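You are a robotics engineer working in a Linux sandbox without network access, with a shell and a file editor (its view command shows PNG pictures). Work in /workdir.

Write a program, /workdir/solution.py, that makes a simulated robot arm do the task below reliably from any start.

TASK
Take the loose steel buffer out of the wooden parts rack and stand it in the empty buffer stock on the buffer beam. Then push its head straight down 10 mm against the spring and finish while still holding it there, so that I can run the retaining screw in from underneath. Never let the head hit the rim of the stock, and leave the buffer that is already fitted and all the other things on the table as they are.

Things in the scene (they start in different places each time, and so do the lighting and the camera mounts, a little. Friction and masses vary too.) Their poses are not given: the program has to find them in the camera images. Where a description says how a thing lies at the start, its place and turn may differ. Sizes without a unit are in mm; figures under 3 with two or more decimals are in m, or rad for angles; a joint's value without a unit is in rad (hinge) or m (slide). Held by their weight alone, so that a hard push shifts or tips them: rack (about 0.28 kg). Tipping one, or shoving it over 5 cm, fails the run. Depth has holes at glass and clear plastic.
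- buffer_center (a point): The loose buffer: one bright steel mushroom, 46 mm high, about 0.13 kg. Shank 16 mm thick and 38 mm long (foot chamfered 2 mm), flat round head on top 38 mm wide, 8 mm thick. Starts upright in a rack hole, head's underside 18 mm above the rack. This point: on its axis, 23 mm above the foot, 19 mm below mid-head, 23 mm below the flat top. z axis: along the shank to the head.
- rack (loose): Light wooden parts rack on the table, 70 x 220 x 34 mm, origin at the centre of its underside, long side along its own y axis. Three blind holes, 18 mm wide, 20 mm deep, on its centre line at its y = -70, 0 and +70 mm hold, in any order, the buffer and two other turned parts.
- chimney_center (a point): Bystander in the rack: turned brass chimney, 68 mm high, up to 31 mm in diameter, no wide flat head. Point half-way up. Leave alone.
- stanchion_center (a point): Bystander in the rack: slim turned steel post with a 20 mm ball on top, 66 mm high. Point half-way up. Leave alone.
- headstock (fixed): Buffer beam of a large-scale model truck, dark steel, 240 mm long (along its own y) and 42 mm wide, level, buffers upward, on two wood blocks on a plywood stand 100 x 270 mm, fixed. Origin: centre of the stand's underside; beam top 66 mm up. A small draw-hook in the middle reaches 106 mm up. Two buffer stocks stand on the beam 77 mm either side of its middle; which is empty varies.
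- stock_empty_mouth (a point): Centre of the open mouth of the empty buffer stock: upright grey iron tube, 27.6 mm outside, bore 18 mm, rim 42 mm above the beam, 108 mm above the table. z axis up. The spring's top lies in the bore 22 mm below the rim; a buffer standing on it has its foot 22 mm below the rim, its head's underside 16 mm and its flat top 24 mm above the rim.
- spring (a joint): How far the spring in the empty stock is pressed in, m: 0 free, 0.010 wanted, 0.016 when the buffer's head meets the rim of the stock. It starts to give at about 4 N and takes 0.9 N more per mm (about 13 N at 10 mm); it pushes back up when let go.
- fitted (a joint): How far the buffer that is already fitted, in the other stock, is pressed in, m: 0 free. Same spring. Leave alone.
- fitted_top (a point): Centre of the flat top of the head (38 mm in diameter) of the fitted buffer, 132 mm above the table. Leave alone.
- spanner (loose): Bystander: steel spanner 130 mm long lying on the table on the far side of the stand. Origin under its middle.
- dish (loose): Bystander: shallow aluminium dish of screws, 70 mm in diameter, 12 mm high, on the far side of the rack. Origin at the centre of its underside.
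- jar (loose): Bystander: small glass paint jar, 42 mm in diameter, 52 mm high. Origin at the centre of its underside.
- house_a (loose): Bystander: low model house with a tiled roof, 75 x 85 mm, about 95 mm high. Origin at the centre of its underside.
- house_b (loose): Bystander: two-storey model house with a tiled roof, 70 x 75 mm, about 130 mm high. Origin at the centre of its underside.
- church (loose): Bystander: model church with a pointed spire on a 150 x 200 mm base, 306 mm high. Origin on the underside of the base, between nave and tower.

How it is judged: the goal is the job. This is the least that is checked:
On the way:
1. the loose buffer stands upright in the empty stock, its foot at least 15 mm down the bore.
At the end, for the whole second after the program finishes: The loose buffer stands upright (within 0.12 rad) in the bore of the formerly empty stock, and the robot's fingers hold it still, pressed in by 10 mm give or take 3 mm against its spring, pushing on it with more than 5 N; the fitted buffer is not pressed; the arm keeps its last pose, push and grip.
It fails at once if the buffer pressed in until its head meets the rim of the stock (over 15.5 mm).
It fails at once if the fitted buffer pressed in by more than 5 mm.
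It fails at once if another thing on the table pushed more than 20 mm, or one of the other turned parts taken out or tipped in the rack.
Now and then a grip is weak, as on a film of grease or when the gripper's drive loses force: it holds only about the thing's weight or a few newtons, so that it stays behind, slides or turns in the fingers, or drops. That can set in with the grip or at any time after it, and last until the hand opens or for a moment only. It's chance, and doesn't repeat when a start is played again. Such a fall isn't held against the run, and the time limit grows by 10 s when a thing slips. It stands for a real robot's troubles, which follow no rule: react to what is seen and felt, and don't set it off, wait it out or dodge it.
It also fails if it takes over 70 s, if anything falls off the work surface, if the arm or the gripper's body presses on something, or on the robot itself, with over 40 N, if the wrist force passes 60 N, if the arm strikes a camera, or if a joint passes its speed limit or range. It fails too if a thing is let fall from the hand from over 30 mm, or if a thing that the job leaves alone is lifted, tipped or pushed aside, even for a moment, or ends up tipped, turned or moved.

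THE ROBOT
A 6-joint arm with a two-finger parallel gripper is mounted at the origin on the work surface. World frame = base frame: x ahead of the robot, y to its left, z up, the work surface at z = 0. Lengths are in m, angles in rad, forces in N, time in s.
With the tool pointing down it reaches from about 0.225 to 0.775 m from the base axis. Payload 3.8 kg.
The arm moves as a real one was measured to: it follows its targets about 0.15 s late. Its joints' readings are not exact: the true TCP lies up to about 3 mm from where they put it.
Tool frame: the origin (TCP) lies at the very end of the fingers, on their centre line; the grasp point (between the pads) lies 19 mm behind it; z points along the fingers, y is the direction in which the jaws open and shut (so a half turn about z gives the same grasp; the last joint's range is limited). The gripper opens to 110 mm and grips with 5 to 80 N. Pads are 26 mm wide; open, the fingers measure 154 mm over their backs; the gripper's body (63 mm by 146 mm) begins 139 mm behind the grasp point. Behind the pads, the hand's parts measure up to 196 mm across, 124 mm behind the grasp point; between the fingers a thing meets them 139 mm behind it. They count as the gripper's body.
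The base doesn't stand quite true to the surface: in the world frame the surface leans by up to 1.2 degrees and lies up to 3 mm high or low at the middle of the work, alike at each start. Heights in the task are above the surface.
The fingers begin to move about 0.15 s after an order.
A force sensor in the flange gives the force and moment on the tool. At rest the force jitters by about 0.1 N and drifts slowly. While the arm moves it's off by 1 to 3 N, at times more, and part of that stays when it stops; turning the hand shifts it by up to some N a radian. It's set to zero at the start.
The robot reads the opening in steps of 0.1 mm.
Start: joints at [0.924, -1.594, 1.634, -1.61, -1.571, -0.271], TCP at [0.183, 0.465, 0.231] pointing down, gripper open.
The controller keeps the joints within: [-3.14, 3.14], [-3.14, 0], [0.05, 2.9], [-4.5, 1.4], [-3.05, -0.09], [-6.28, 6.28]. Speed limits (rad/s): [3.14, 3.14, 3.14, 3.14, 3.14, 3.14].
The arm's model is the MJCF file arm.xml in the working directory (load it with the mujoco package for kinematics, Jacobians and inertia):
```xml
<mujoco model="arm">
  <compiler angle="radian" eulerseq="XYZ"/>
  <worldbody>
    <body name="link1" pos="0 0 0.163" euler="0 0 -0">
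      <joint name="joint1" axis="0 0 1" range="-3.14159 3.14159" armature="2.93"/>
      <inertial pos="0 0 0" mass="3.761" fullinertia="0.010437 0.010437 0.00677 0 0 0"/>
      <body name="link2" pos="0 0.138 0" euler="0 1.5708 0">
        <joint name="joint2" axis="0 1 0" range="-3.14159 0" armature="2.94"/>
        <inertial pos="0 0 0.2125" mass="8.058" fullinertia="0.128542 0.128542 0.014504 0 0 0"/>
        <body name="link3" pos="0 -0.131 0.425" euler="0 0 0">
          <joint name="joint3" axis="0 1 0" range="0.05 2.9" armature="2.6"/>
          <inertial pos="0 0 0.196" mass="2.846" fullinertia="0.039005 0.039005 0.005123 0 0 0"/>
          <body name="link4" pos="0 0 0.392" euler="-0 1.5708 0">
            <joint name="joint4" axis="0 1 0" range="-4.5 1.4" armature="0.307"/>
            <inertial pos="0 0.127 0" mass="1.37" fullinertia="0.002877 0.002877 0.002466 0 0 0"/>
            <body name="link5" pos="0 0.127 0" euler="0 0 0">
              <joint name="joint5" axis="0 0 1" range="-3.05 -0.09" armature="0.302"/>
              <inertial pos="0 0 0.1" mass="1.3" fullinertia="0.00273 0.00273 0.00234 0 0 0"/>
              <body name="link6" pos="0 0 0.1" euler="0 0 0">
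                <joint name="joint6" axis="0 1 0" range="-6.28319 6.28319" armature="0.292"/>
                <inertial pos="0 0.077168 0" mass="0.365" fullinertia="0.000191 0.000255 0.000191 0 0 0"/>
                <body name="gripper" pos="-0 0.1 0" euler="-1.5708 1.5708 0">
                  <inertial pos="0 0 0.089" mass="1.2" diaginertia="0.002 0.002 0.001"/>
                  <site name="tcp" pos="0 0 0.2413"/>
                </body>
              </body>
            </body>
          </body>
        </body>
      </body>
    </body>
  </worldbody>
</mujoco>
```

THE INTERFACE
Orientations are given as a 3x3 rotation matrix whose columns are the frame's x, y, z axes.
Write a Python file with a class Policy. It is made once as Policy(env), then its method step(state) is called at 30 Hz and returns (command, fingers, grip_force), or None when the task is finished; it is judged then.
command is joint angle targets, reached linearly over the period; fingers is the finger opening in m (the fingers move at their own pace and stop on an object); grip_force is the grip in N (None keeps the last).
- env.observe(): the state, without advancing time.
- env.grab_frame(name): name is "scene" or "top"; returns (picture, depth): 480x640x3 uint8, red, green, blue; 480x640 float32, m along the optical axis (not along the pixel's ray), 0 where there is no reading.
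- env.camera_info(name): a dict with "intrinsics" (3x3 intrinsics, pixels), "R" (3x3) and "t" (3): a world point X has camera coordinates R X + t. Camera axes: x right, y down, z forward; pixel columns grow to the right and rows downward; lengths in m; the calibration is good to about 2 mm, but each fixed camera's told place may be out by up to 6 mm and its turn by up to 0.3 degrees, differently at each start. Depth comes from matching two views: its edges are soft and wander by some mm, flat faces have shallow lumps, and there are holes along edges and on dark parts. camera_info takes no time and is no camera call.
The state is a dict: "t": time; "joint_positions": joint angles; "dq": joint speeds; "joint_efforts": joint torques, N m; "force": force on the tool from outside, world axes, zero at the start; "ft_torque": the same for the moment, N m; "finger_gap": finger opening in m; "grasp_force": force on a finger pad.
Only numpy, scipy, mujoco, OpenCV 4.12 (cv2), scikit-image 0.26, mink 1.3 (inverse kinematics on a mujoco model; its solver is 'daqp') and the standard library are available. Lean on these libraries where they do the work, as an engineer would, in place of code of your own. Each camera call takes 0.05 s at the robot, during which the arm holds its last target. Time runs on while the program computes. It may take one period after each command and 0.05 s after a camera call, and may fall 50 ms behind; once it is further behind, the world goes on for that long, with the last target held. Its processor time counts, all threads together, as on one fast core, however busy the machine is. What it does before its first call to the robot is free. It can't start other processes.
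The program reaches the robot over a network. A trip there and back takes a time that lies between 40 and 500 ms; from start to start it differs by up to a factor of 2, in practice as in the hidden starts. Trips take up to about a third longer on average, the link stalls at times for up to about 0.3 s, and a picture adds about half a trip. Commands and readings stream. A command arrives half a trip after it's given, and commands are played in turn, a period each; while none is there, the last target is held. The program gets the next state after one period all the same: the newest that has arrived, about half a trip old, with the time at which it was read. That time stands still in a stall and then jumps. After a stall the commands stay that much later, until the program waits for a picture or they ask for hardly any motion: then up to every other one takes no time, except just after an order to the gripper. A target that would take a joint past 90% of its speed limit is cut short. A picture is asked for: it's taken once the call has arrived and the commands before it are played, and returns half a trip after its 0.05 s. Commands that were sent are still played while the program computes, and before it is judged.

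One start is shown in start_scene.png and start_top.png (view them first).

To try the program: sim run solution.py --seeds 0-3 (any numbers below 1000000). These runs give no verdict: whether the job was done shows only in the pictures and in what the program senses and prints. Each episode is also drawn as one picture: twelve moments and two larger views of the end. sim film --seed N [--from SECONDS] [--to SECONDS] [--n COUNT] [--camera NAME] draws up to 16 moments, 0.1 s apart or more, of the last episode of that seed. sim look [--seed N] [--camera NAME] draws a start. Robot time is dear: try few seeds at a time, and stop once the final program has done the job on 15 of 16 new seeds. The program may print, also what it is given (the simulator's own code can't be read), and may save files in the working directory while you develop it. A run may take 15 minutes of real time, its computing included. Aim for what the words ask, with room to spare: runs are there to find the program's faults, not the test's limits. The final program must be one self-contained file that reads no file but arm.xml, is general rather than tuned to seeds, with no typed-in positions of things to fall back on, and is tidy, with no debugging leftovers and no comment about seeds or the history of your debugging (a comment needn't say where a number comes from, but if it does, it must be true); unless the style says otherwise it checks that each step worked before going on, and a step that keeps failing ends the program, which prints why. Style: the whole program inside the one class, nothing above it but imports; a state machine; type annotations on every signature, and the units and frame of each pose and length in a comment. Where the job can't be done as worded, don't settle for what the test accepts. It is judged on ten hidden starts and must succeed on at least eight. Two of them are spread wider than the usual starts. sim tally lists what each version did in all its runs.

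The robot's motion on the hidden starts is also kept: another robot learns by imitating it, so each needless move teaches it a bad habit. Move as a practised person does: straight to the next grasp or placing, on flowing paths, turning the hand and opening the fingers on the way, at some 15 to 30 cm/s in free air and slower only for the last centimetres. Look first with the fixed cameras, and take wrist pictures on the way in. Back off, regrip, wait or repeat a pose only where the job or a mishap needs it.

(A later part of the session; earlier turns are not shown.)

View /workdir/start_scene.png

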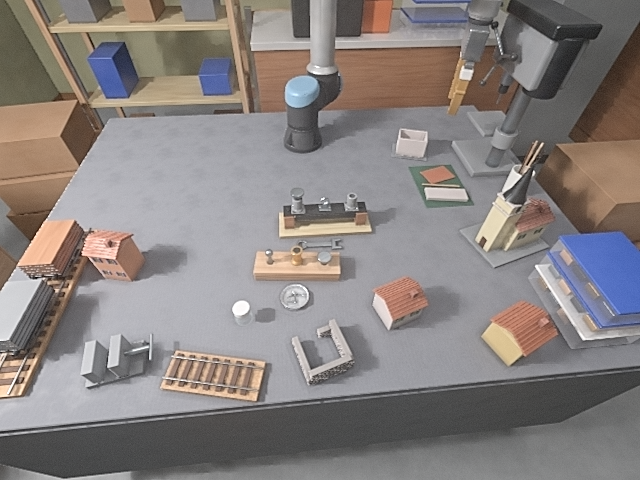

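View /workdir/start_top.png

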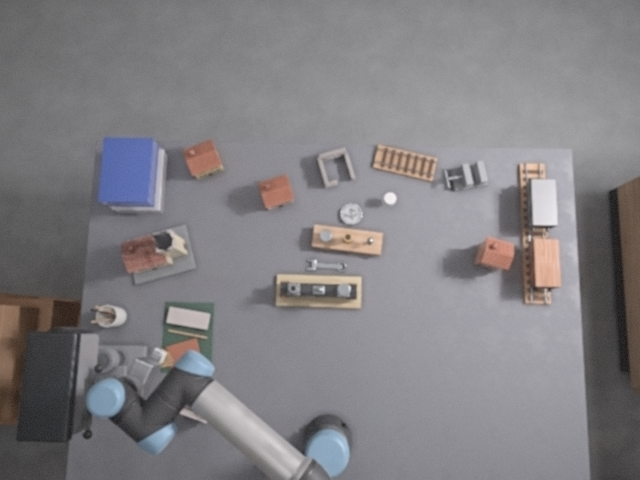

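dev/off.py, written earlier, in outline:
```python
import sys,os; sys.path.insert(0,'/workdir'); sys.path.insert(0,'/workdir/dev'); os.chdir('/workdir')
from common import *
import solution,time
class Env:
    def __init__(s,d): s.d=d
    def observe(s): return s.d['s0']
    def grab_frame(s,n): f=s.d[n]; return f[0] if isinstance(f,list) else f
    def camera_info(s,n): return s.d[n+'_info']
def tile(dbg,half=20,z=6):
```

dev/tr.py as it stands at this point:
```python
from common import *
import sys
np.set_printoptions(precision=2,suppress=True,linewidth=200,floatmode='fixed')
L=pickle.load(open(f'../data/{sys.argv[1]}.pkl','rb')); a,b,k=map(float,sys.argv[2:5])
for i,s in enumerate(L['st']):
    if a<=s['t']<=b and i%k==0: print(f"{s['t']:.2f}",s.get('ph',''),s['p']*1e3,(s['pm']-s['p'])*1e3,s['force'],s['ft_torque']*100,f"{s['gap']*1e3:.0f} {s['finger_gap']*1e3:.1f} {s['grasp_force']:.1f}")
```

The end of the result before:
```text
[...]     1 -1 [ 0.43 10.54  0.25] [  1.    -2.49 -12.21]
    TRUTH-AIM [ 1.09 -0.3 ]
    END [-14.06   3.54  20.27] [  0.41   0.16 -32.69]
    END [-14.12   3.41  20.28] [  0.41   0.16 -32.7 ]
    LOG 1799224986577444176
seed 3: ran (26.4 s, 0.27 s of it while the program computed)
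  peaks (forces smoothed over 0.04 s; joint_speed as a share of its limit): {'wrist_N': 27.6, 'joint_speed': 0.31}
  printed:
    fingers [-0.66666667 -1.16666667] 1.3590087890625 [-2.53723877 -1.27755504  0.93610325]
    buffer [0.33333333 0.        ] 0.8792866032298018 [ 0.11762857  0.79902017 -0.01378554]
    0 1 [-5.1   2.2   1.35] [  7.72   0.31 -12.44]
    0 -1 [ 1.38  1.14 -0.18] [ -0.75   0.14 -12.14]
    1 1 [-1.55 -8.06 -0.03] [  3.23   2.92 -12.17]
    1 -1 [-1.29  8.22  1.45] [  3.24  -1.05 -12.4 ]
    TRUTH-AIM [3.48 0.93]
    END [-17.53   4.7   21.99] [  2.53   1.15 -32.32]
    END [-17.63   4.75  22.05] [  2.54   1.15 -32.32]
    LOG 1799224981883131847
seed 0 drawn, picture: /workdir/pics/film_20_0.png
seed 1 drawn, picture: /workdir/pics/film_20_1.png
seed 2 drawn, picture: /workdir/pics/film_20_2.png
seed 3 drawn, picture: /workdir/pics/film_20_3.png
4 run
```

```bash
cd /workdir; cat > dev/rep.py <<'E'
from off import *
import io,contextlib
def replay(name):
    L=pickle.load(open(f'data/{name}.pkl','rb')); P=solution.Policy(Env(L['d']))
    fr={n:L['d'][n] for n in('scene','top')}; P.level_cameras(fr); P.map_heights(fr['top'][1]); P.find_parts(fr); return L,P
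if __name__=='__main__':
  T=[]
  for name in sys.argv[1:]:
    L,P=replay(name); T.append(tile(P.dbg,11,15)); n=1
    for p in L['pics'][2:]:
        P.state=p['st']; P.__dict__.update(p['vars'])
        if p['ph']=='grasp': P.sight_fingers(p['f'][0]); T.append(tile(P.dbg,33,5))
        else: P.sight_buffer(p['f'][0]); T.append(tile(P.dbg,15,11))
        n+=1
    T+=[T[0]*0]*(-n%4)
  sheet(T,4)
E
python dev/rep.py q0 q1 q2 q3; cd dev; python tr.py q0 10 12 1;  python tr.py q3 9 26 4
```

View /tmp/a.png

```text
fingers [ 1.  -1.2] 1.2506251220703124 [-1.9  3.   0.9]
buffer [-0.2 -0.3] 0.5476660379549352 [-1.1 -0.2  0.1]
fingers [ 1.7 -2.2] 1.5540047847863399 [-2.6  5.   2.1]
buffer [1.2 0. ] 0.9276806024404672 [ 0.3  2.5 -0.2]
buffer [ 0.3 -0.5] 0.9014290618896484 [-1.2  0.7  0.1]
fingers [ 2.  -0.2] 1.6467726858038652 [-0.4  5.1 -0.6]
buffer [-0.5 -0.5] 0.7907192881514387 [-1.8 -1.   0.2]
buffer [ 0.  -0.2] 0.8798403739929199 [-0.5  0.1  0.1]
fingers [-0.7 -1.2] 1.3590087890625 [-2.5 -1.3  0.9]
buffer [0.3 0. ] 0.8792866032298018 [ 0.1  0.8 -0. ]
buffer [-0.2 -0.7] 0.9593735800849067 [-2.  -0.2  0.2]
10.02 insert [471.39 245.58 133.73] [0.86 0.06 1.63] [  2.55 -12.95  22.01] [-117.40  117.16    9.16] 20 33.2 40.0
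10.05 insert [471.39 245.58 133.73] [0.87 0.06 1.64] [  2.73 -13.01  21.71] [-117.43  117.86    8.40] 20 33.2 40.0
9.03 insert [597.92 -69.89 129.64] [-0.10  0.04  1.98] [ 0.49 -1.62 -2.24] [-1.06  2.03  2.96] 20 33.1 40.0
9.18 insert [597.92 -69.89 128.71] [-0.10  0.04  1.92] [ 0.26 -1.96 -1.74] [0.17 2.25 1.11] 20 33.1 40.0
9.31 insert [597.92 -69.89 127.78] [-0.10  0.04  1.92] [-0.18 -2.03 -1.72] [0.39 2.76 1.51] 20 33.1 40.0
9.44 insert [597.92 -69.89 126.84] [-0.11  0.04  1.92] [-0.05 -2.02 -1.94] [0.36 4.54 1.95] 20 33.1 40.0
9.57 insert [597.92 -69.89 125.91] [-0.11  0.04  1.97] [ 0.27 -2.27 -1.40] [1.04 4.02 1.03] 20 33.1 40.0
9.70 probe [598.06 -69.89 124.98] [-0.24  0.04  1.97] [-0.22 -2.15 -1.65] [1.16 4.62 1.09] 20 33.1 40.0
9.83 probe [598.59 -69.89 124.98] [-0.78  0.05  1.04] [ 0.15 -2.19 -1.66] [1.73 5.98 2.23] 20 33.1 40.0
9.97 probe [599.12 -69.89 124.98] [-1.22  0.08  0.18] [ 0.16 -2.27 -1.84] [4.73 9.11 1.34] 20 33.1 40.0
10.09 probe [599.66 -69.89 124.98] [-1.40  0.12 -0.13] [-0.38 -1.48 -1.37] [16.59 23.43  2.37] 20 33.1 40.0
10.23 probe [600.19 -69.89 124.98] [-1.45  0.16 -0.22] [-0.96 -1.66 -1.47] [28.20 43.17  1.06] 20 33.1 40.0
10.38 probe [600.72 -69.89 124.98] [-1.48  0.21 -0.26] [-1.56 -1.19 -1.56] [39.45 61.79  1.67] 20 33.1 40.0
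10.50 probe [601.26 -69.89 124.98] [-1.58  0.26 -0.29] [-2.34 -0.73 -1.02] [49.32 77.13  1.69] 20 33.1 40.0
10.62 probe [601.79 -69.89 124.98] [-1.64  0.29 -0.30] [-2.49 -0.45 -1.70] [57.53 89.58  1.26] 20 33.1 40.0
10.78 probe [602.32 -69.89 124.98] [-1.62  0.32 -0.32] [-2.96 -0.35 -1.44] [ 61.67 103.03   1.86] 20 33.1 40.0
10.91 probe [602.86 -69.89 124.98] [-1.65  0.32 -0.33] [-3.00 -0.39 -0.77] [ 65.07 113.37   0.28] 20 33.1 40.0
11.04 probe [603.39 -69.89 124.98] [-1.68  0.33 -0.33] [-3.49 -0.33 -0.73] [ 64.38 124.73   1.64] 20 33.1 40.0
11.15 probe [603.92 -69.89 124.98] [-1.80  0.34 -0.32] [-3.35 -0.52 -0.72] [ 66.11 131.27   0.35] 20 33.1 40.0
11.31 probe [604.46 -69.89 124.98] [-1.76  0.33 -0.33] [-3.75 -0.23 -0.92] [ 66.91 139.25   0.83] 20 33.1 40.0
11.43 probe [604.99 -69.89 124.98] [-1.89  0.33 -0.34] [-4.14 -0.29 -0.90] [ 65.72 144.47   0.07] 20 33.1 40.0
11.57 probe [605.52 -69.89 124.98] [-1.89  0.33 -0.33] [-4.58 -0.11 -0.86] [ 64.82 151.15   0.07] 20 33.1 40.0
11.68 probe [606.06 -69.89 124.98] [-1.97  0.32 -0.33] [-4.60 -0.19 -0.90] [ 65.10 157.89   0.04] 20 33.1 40.0
11.82 probe [606.32 -69.89 124.98] [-1.69  0.33 -0.33] [-4.66 -0.32 -0.73] [ 64.13 163.04  -0.74] 20 33.1 40.0
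11.96 probe [606.32 -69.89 124.98] [-1.18  0.31 -0.34] [-4.63 -0.04 -0.84] [ 62.11 167.16   0.43] 20 33.1 40.0
12.11 probe [606.32 -69.89 124.98] [-0.72  0.31 -0.34] [-4.69 -0.19 -0.37] [ 63.33 168.46   0.13] 20 33.1 40.0
12.22 probe [606.19 -69.89 124.98] [-0.52  0.31 -0.35] [-4.86 -0.16 -0.59] [ 62.60 169.82  -0.36] 20 33.1 40.0
12.37 probe [605.66 -69.89 124.98] [ 0.03  0.31 -0.34] [-4.74 -0.44 -0.52] [ 62.86 169.11  -0.08] 20 33.1 40.0
12.49 probe [605.12 -69.89 124.98] [ 0.47  0.28 -0.34] [-4.33 -0.29 -0.81] [ 59.97 163.18  -0.64] 20 33.1 40.0
12.63 probe [604.59 -69.89 124.98] [ 0.60  0.25 -0.33] [-3.90 -0.42 -1.26] [ 50.41 144.05  -0.05] 20 33.1 40.0
12.77 probe [604.06 -69.89 124.98] [ 0.68  0.26 -0.32] [-3.26 -0.68 -1.33] [ 48.38 121.50   0.90] 20 33.1 40.0
12.90 probe [603.52 -69.89 124.98] [ 0.75  0.26 -0.31] [-2.59 -0.34 -1.95] [49.30 99.67 -0.04] 20 33.1 40.0
12.99 probe [602.99 -69.89 124.98] [ 0.95  0.27 -0.31] [-2.13 -0.48 -2.22] [49.12 82.27  0.42] 20 33.1 40.0
13.18 probe [602.46 -69.89 124.98] [ 0.85  0.26 -0.29] [-1.05 -0.65 -2.33] [43.80 53.32  1.10] 20 33.1 40.0
13.30 probe [601.92 -69.89 124.98] [ 0.95  0.23 -0.25] [-0.78 -1.03 -2.36] [36.01 35.24  1.18] 20 33.1 40.0
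13.43 probe [601.39 -69.89 124.98] [ 1.06  0.17 -0.22] [-0.51 -1.24 -2.29] [24.07 21.40  1.45] 20 33.1 40.0
13.55 probe [600.86 -69.89 124.98] [ 1.14  0.12 -0.20] [ 0.09 -1.44 -2.42] [12.81 11.42  0.78] 20 33.1 40.0
13.71 probe [600.32 -69.89 124.98] [ 1.08  0.05 -0.17] [ 0.57 -1.97 -2.52] [-1.17  0.97  1.77] 20 33.1 40.0
13.82 probe [599.79 -69.89 124.98] [ 1.19  0.03 -0.16] [ 0.70 -2.12 -2.02] [ 1.46 -0.49  1.71] 20 33.1 40.0
13.97 probe [599.26 -69.89 124.98] [ 1.16  0.06 -0.14] [ 0.82 -1.74 -2.21] [ 7.62 -9.16  2.01] 20 33.1 40.0
14.09 probe [598.72 -69.89 124.98] [ 1.21  0.07 -0.14] [ 0.63 -1.44 -2.15] [  9.30 -15.95   0.99] 20 33.1 40.0
14.22 probe [598.19 -69.89 124.98] [ 1.25  0.08 -0.12] [ 1.32 -1.54 -1.90] [ 12.67 -21.99   0.93] 20 33.1 40.0
14.36 probe [597.66 -69.89 124.98] [ 1.27  0.08 -0.10] [ 1.31 -1.49 -2.01] [ 13.54 -29.13   1.28] 20 33.1 40.0
14.50 probe [597.12 -69.89 124.98] [ 1.27  0.10 -0.08] [ 1.62 -1.41 -2.22] [ 15.76 -38.41   0.76] 20 33.1 40.0
14.63 probe [596.99 -69.89 124.98] [ 0.90  0.11 -0.07] [ 1.39 -1.38 -2.08] [ 20.08 -43.57   2.05] 20 33.1 40.0
14.77 probe [596.99 -69.89 124.98] [ 0.41  0.13 -0.05] [ 1.33 -1.26 -2.23] [ 23.75 -52.19   1.94] 20 33.1 40.0
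14.90 probe [596.99 -69.89 124.98] [ 0.19  0.14 -0.04] [ 1.57 -1.38 -2.25] [ 24.83 -57.41   2.04] 20 33.1 40.0
14.93 probe [597.08 -69.89 124.98] [ 0.08  0.14 -0.04] [ 1.76 -1.24 -2.01] [ 25.43 -56.72   1.89] 20 33.1 40.0
15.16 probe [598.09 -69.89 124.98] [-0.97  0.14 -0.04] [ 1.78 -1.32 -2.01] [ 26.15 -59.15   2.52] 20 33.1 40.0
15.30 probe [599.36 -69.89 124.98] [-2.22  0.14 -0.04] [ 1.77 -1.26 -1.99] [ 25.84 -57.38   2.32] 20 33.1 40.0
15.44 probe [600.62 -69.89 124.98] [-3.29  0.21 -0.04] [ 1.31 -1.59 -2.57] [ 28.96 -46.84   2.35] 20 33.1 40.0
15.57 probe [601.39 -69.89 124.98] [-3.33  0.15 -0.11] [ 0.92 -1.69 -2.50] [ 20.06 -23.12   1.03] 20 33.1 40.0
15.70 probe [601.41 -69.89 124.98] [-2.26  0.06 -0.16] [ 0.88 -2.15 -2.21] [-0.94  2.50  1.92] 20 33.1 40.0
15.84 probe [601.41 -69.89 124.98] [-1.03  0.07 -0.18] [ 0.12 -1.88 -1.88] [13.96 23.27  2.26] 20 33.1 40.0
15.97 probe [601.41 -69.49 124.98] [-0.43 -0.25 -0.24] [-0.44 -1.60 -1.65] [27.01 45.04  1.25] 20 33.1 40.0
16.11 probe [601.41 -68.96 124.98] [-0.30 -0.72 -0.25] [-0.97 -1.66 -1.93] [27.49 48.56  1.88] 20 33.1 40.0
16.23 probe [601.41 -68.42 124.98] [-0.26 -0.97 -0.25] [-0.72 -1.95 -1.70] [14.88 41.38  2.72] 20 33.1 40.0
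16.36 probe [601.41 -67.89 124.98] [-0.24 -1.15 -0.23] [-0.72 -2.84 -1.61] [-9.57 39.46  1.51] 20 33.1 40.0
16.50 probe [601.41 -67.36 124.98] [-0.24 -1.16 -0.22] [-0.86 -2.76 -1.61] [-10.51  41.16   1.63] 20 33.1 40.0
16.64 probe [601.41 -66.82 124.98] [-0.24 -1.32 -0.21] [-1.26 -3.61 -1.58] [-53.50  44.32   1.24] 20 33.1 40.0
16.77 probe [601.41 -66.29 124.98] [-0.26 -1.55 -0.19] [-1.32 -5.05 -1.81] [-95.86  50.34   1.21] 20 33.1 40.0
16.89 probe [601.41 -65.76 124.98] [-0.27 -1.82 -0.17] [-1.81 -6.51 -2.11] [-152.73   54.15    1.12] 20 33.1 40.0
17.03 probe [601.41 -65.62 124.98] [-0.27 -1.69 -0.13] [-1.47 -8.19 -1.70] [-218.51   57.51    1.53] 20 33.1 40.0
17.17 probe [601.41 -65.62 124.98] [-0.26 -1.45 -0.09] [-1.21 -9.76 -1.91] [-275.25   54.55    1.10] 20 33.1 40.0
17.28 probe [601.41 -65.62 124.98] [-0.25 -1.36 -0.07] [ -1.26 -10.50  -2.04] [-296.34   53.89    0.79] 20 33.1 40.0
17.43 probe [601.41 -65.89 124.98] [-0.25 -1.08 -0.06] [ -1.27 -10.52  -1.71] [-301.76   54.45    1.32] 20 33.1 40.0
17.57 probe [601.41 -66.42 124.98] [-0.26 -0.55 -0.07] [ -1.16 -10.30  -1.88] [-300.24   54.33    1.07] 20 33.1 40.0
17.69 probe [601.41 -66.96 124.98] [-0.26 -0.19 -0.08] [-1.32 -9.77 -1.73] [-273.79   54.75    1.43] 20 33.1 40.0
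17.83 probe [601.41 -67.49 124.98] [-0.26  0.14 -0.10] [-1.24 -7.77 -1.60] [-209.15   54.31    2.04] 20 33.1 40.0
17.97 probe [601.41 -68.02 124.98] [-0.26  0.44 -0.14] [-0.96 -6.09 -1.49] [-143.91   52.30    2.53] 20 33.1 40.0
18.10 probe [601.41 -68.56 124.98] [-0.25  0.73 -0.17] [-1.14 -4.32 -1.75] [-81.94  46.71   2.27] 20 33.1 40.0
18.23 probe [601.41 -69.09 124.98] [-0.24  1.01 -0.20] [-0.28 -3.13 -1.48] [-35.60  39.73   2.34] 20 33.1 40.0
18.38 probe [601.41 -69.62 124.98] [-0.21  1.12 -0.21] [ 0.03 -2.11 -1.62] [-0.43 32.50  1.73] 20 33.1 40.0
18.51 probe [601.41 -70.16 124.98] [-0.21  1.18 -0.22] [ 0.12 -2.43 -1.71] [ 2.02 29.98  1.48] 20 33.1 40.0
18.63 probe [601.41 -70.69 124.98] [-0.21  1.27 -0.22] [ 0.02 -1.61 -1.91] [26.22 31.75  1.42] 20 33.1 40.0
18.76 probe [601.41 -71.22 124.98] [-0.23  1.44 -0.25] [-0.36 -0.45 -2.00] [49.57 41.03  1.00] 20 33.1 40.0
18.90 probe [601.41 -71.76 124.98] [-0.27  1.53 -0.27] [-0.58  0.49 -1.44] [91.56 50.62  2.05] 20 33.1 40.0
19.03 probe [601.41 -72.29 124.98] [-0.28  1.82 -0.30] [-0.83  2.22 -1.00] [155.91  53.44   1.43] 20 33.1 40.0
19.17 probe [601.41 -72.29 124.98] [-0.26  1.60 -0.30] [-0.72  4.06 -1.08] [219.25  55.25   1.85] 20 33.1 40.0
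19.31 probe [601.41 -72.29 124.98] [-0.25  1.40 -0.31] [-0.81  5.60 -0.71] [274.31  53.87   1.75] 20 33.1 40.0
19.44 probe [601.41 -72.29 124.98] [-0.24  1.35 -0.30] [-0.84  6.00 -0.29] [285.38  52.80   1.91] 20 33.1 40.0
19.57 probe [601.41 -72.05 124.98] [-0.24  1.11 -0.31] [-1.02  6.03 -0.67] [285.98  53.57   2.04] 20 33.1 40.0
19.70 probe [601.41 -70.92 124.98] [-0.24 -0.02 -0.31] [-0.73  5.90 -0.46] [285.94  53.12   1.51] 20 33.1 40.0
19.83 probe [601.41 -69.71 124.98] [-0.24 -1.05 -0.31] [-0.73  4.78 -0.76] [249.91  52.61   1.79] 20 33.1 40.0
19.96 probe [601.41 -68.97 124.98] [-0.28 -1.42 -0.31] [-0.91  1.53 -1.41] [129.49  50.52   0.92] 20 33.1 40.0
20.08 probe [601.41 -68.95 124.98] [-0.28 -0.91 -0.28] [-0.77 -1.08 -1.58] [23.04 42.17  1.63] 20 33.1 40.0
20.23 probe [601.41 -68.95 124.98] [-0.19 -0.19 -0.21] [-0.30 -1.94 -1.69] [-1.03 25.71  1.86] 20 33.1 40.0
20.37 press [601.41 -68.95 124.18] [-0.18 -0.02  0.60] [-0.50 -2.48 -1.60] [-6.40 24.80  1.36] 20 33.1 40.0
20.49 press [601.41 -68.95 123.11] [-0.18 -0.00  1.65] [-0.42 -2.42 -1.51] [-6.00 26.62  2.12] 20 33.1 40.0
20.62 press [601.41 -68.95 122.04] [-0.17  0.02  2.21] [-0.44 -2.19 -1.72] [-2.53 29.58  1.30] 20 33.1 40.0
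20.77 press [601.41 -68.95 120.98] [-0.20  0.02  2.11] [-0.97 -2.47 -1.53] [-3.19 34.10  1.43] 20 33.1 40.0
20.89 press [601.41 -68.95 119.91] [-0.22  0.01  2.24] [-0.63 -2.37 -1.39] [-2.68 38.39  2.25] 20 33.1 40.0
21.03 press [601.41 -68.95 118.84] [-0.24  0.03  2.17] [-0.62 -1.97 -1.33] [-2.41 45.15  0.81] 20 33.1 40.0
21.16 press [601.41 -68.95 117.78] [-0.26  0.02  2.23] [-1.03 -2.17 -1.36] [-0.95 51.66  0.77] 20 33.1 40.0
21.31 press [601.41 -68.95 116.71] [-0.29  0.03  2.09] [-1.25 -2.18 -0.96] [ 0.58 61.14  1.36] 20 33.1 40.0
21.43 press [601.41 -68.95 115.64] [-0.31  0.04  2.16] [-1.35 -2.01 -1.12] [ 2.38 68.50  1.80] 20 33.1 40.0
21.55 press [601.41 -68.95 114.58] [-0.34  0.04  2.27] [-1.88 -2.05 -0.98] [ 5.13 78.21  0.81] 20 33.1 40.0
21.70 press [601.41 -68.95 113.51] [-0.38  0.06  2.13] [-1.90 -1.93 -0.63] [ 7.64 90.22  0.40] 20 33.1 40.0
21.84 press [601.41 -68.95 112.44] [-0.25  0.04  2.41] [-3.62 -1.26  4.55] [ 27.66 141.97   0.64] 20 33.1 40.0
21.97 press [601.41 -68.95 111.38] [-0.26  0.05  2.58] [-4.29 -0.86  5.71] [ 32.26 166.24  -0.41] 20 33.1 40.0
22.10 press [601.41 -68.95 110.31] [-0.30  0.06  2.65] [-5.64 -0.66  7.10] [ 43.73 206.00   0.17] 20 33.1 40.0
22.24 press [601.41 -68.95 109.24] [-0.35  0.07  2.69] [-7.12 -0.48  8.95] [ 52.96 255.67  -0.16] 20 33.1 40.0
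22.38 press [601.41 -68.95 108.18] [-0.42  0.09  2.78] [-8.68  0.35 11.08] [ 64.32 306.50   0.36] 20 33.1 40.0
22.50 press [601.41 -68.95 107.11] [-0.50  0.10  2.91] [-10.25   0.27  12.56] [ 73.18 355.15  -1.23] 20 33.1 40.0
22.63 press [601.41 -68.95 106.04] [-0.58  0.12  2.98] [-11.69   0.61  14.45] [ 83.66 406.09  -1.98] 20 33.1 40.0
22.76 press [601.41 -68.95 104.98] [-0.67  0.14  3.10] [-12.87   1.15  15.76] [ 93.93 451.99  -2.49] 20 33.1 40.0
22.89 press [601.41 -68.95 103.91] [-0.75  0.16  3.20] [-14.70   1.62  17.09] [104.17 498.94  -2.03] 20 33.1 40.0
23.02 press [601.41 -68.95 103.91] [-0.83  0.19  2.25] [-15.22   1.53  18.12] [113.77 540.33  -2.86] 20 33.1 40.0
23.15 press [601.41 -68.95 103.91] [-0.92  0.21  1.27] [-16.63   2.00  19.05] [120.89 577.33  -2.65] 20 33.1 40.0
23.29 press [601.41 -68.95 103.91] [-0.95  0.22  0.87] [-17.21   2.38  19.71] [124.54 591.56  -3.47] 20 33.1 40.0
23.43 press [601.41 -68.95 103.91] [-0.95  0.22  0.85] [-17.29   2.23  20.03] [126.51 600.03  -2.22] 20 33.1 40.0
23.57 press [601.41 -68.95 103.91] [-0.94  0.23  0.85] [-17.16   2.46  20.29] [126.81 599.99  -2.89] 20 33.1 40.0
23.71 press [601.41 -68.95 103.91] [-0.95  0.22  0.84] [-17.33   2.21  20.02] [126.94 600.50  -3.41] 20 33.1 40.0
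24.05 press [601.41 -68.95 103.91] [-0.94  0.22  0.85] [-17.20   2.33  20.28] [126.85 599.77  -3.90] 20 33.1 40.0
24.19 press [601.41 -68.95 103.91] [-0.94  0.21  0.84] [-17.18   2.46  20.16] [125.94 599.38  -3.45] 20 33.1 40.0
24.32 press [601.41 -68.95 103.91] [-0.95  0.22  0.84] [-17.14   2.19  20.25] [126.50 600.52  -3.14] 20 33.1 40.0
24.44 press [601.41 -68.95 103.91] [-0.94  0.22  0.84] [-17.32   2.48  20.27] [126.89 600.19  -3.48] 20 33.1 40.0
24.59 press [601.41 -68.95 103.91] [-0.95  0.22  0.84] [-17.25   2.22  20.30] [126.20 599.91  -2.69] 20 33.1 40.0
24.70 press [601.41 -68.95 103.91] [-0.95  0.22  0.85] [-17.11   2.37  20.22] [125.67 600.73  -1.90] 20 33.1 40.0
24.84 press [601.41 -68.95 103.91] [-0.95  0.22  0.84] [-17.32   2.48  20.14] [126.65 599.74  -3.33] 20 33.1 40.0
```

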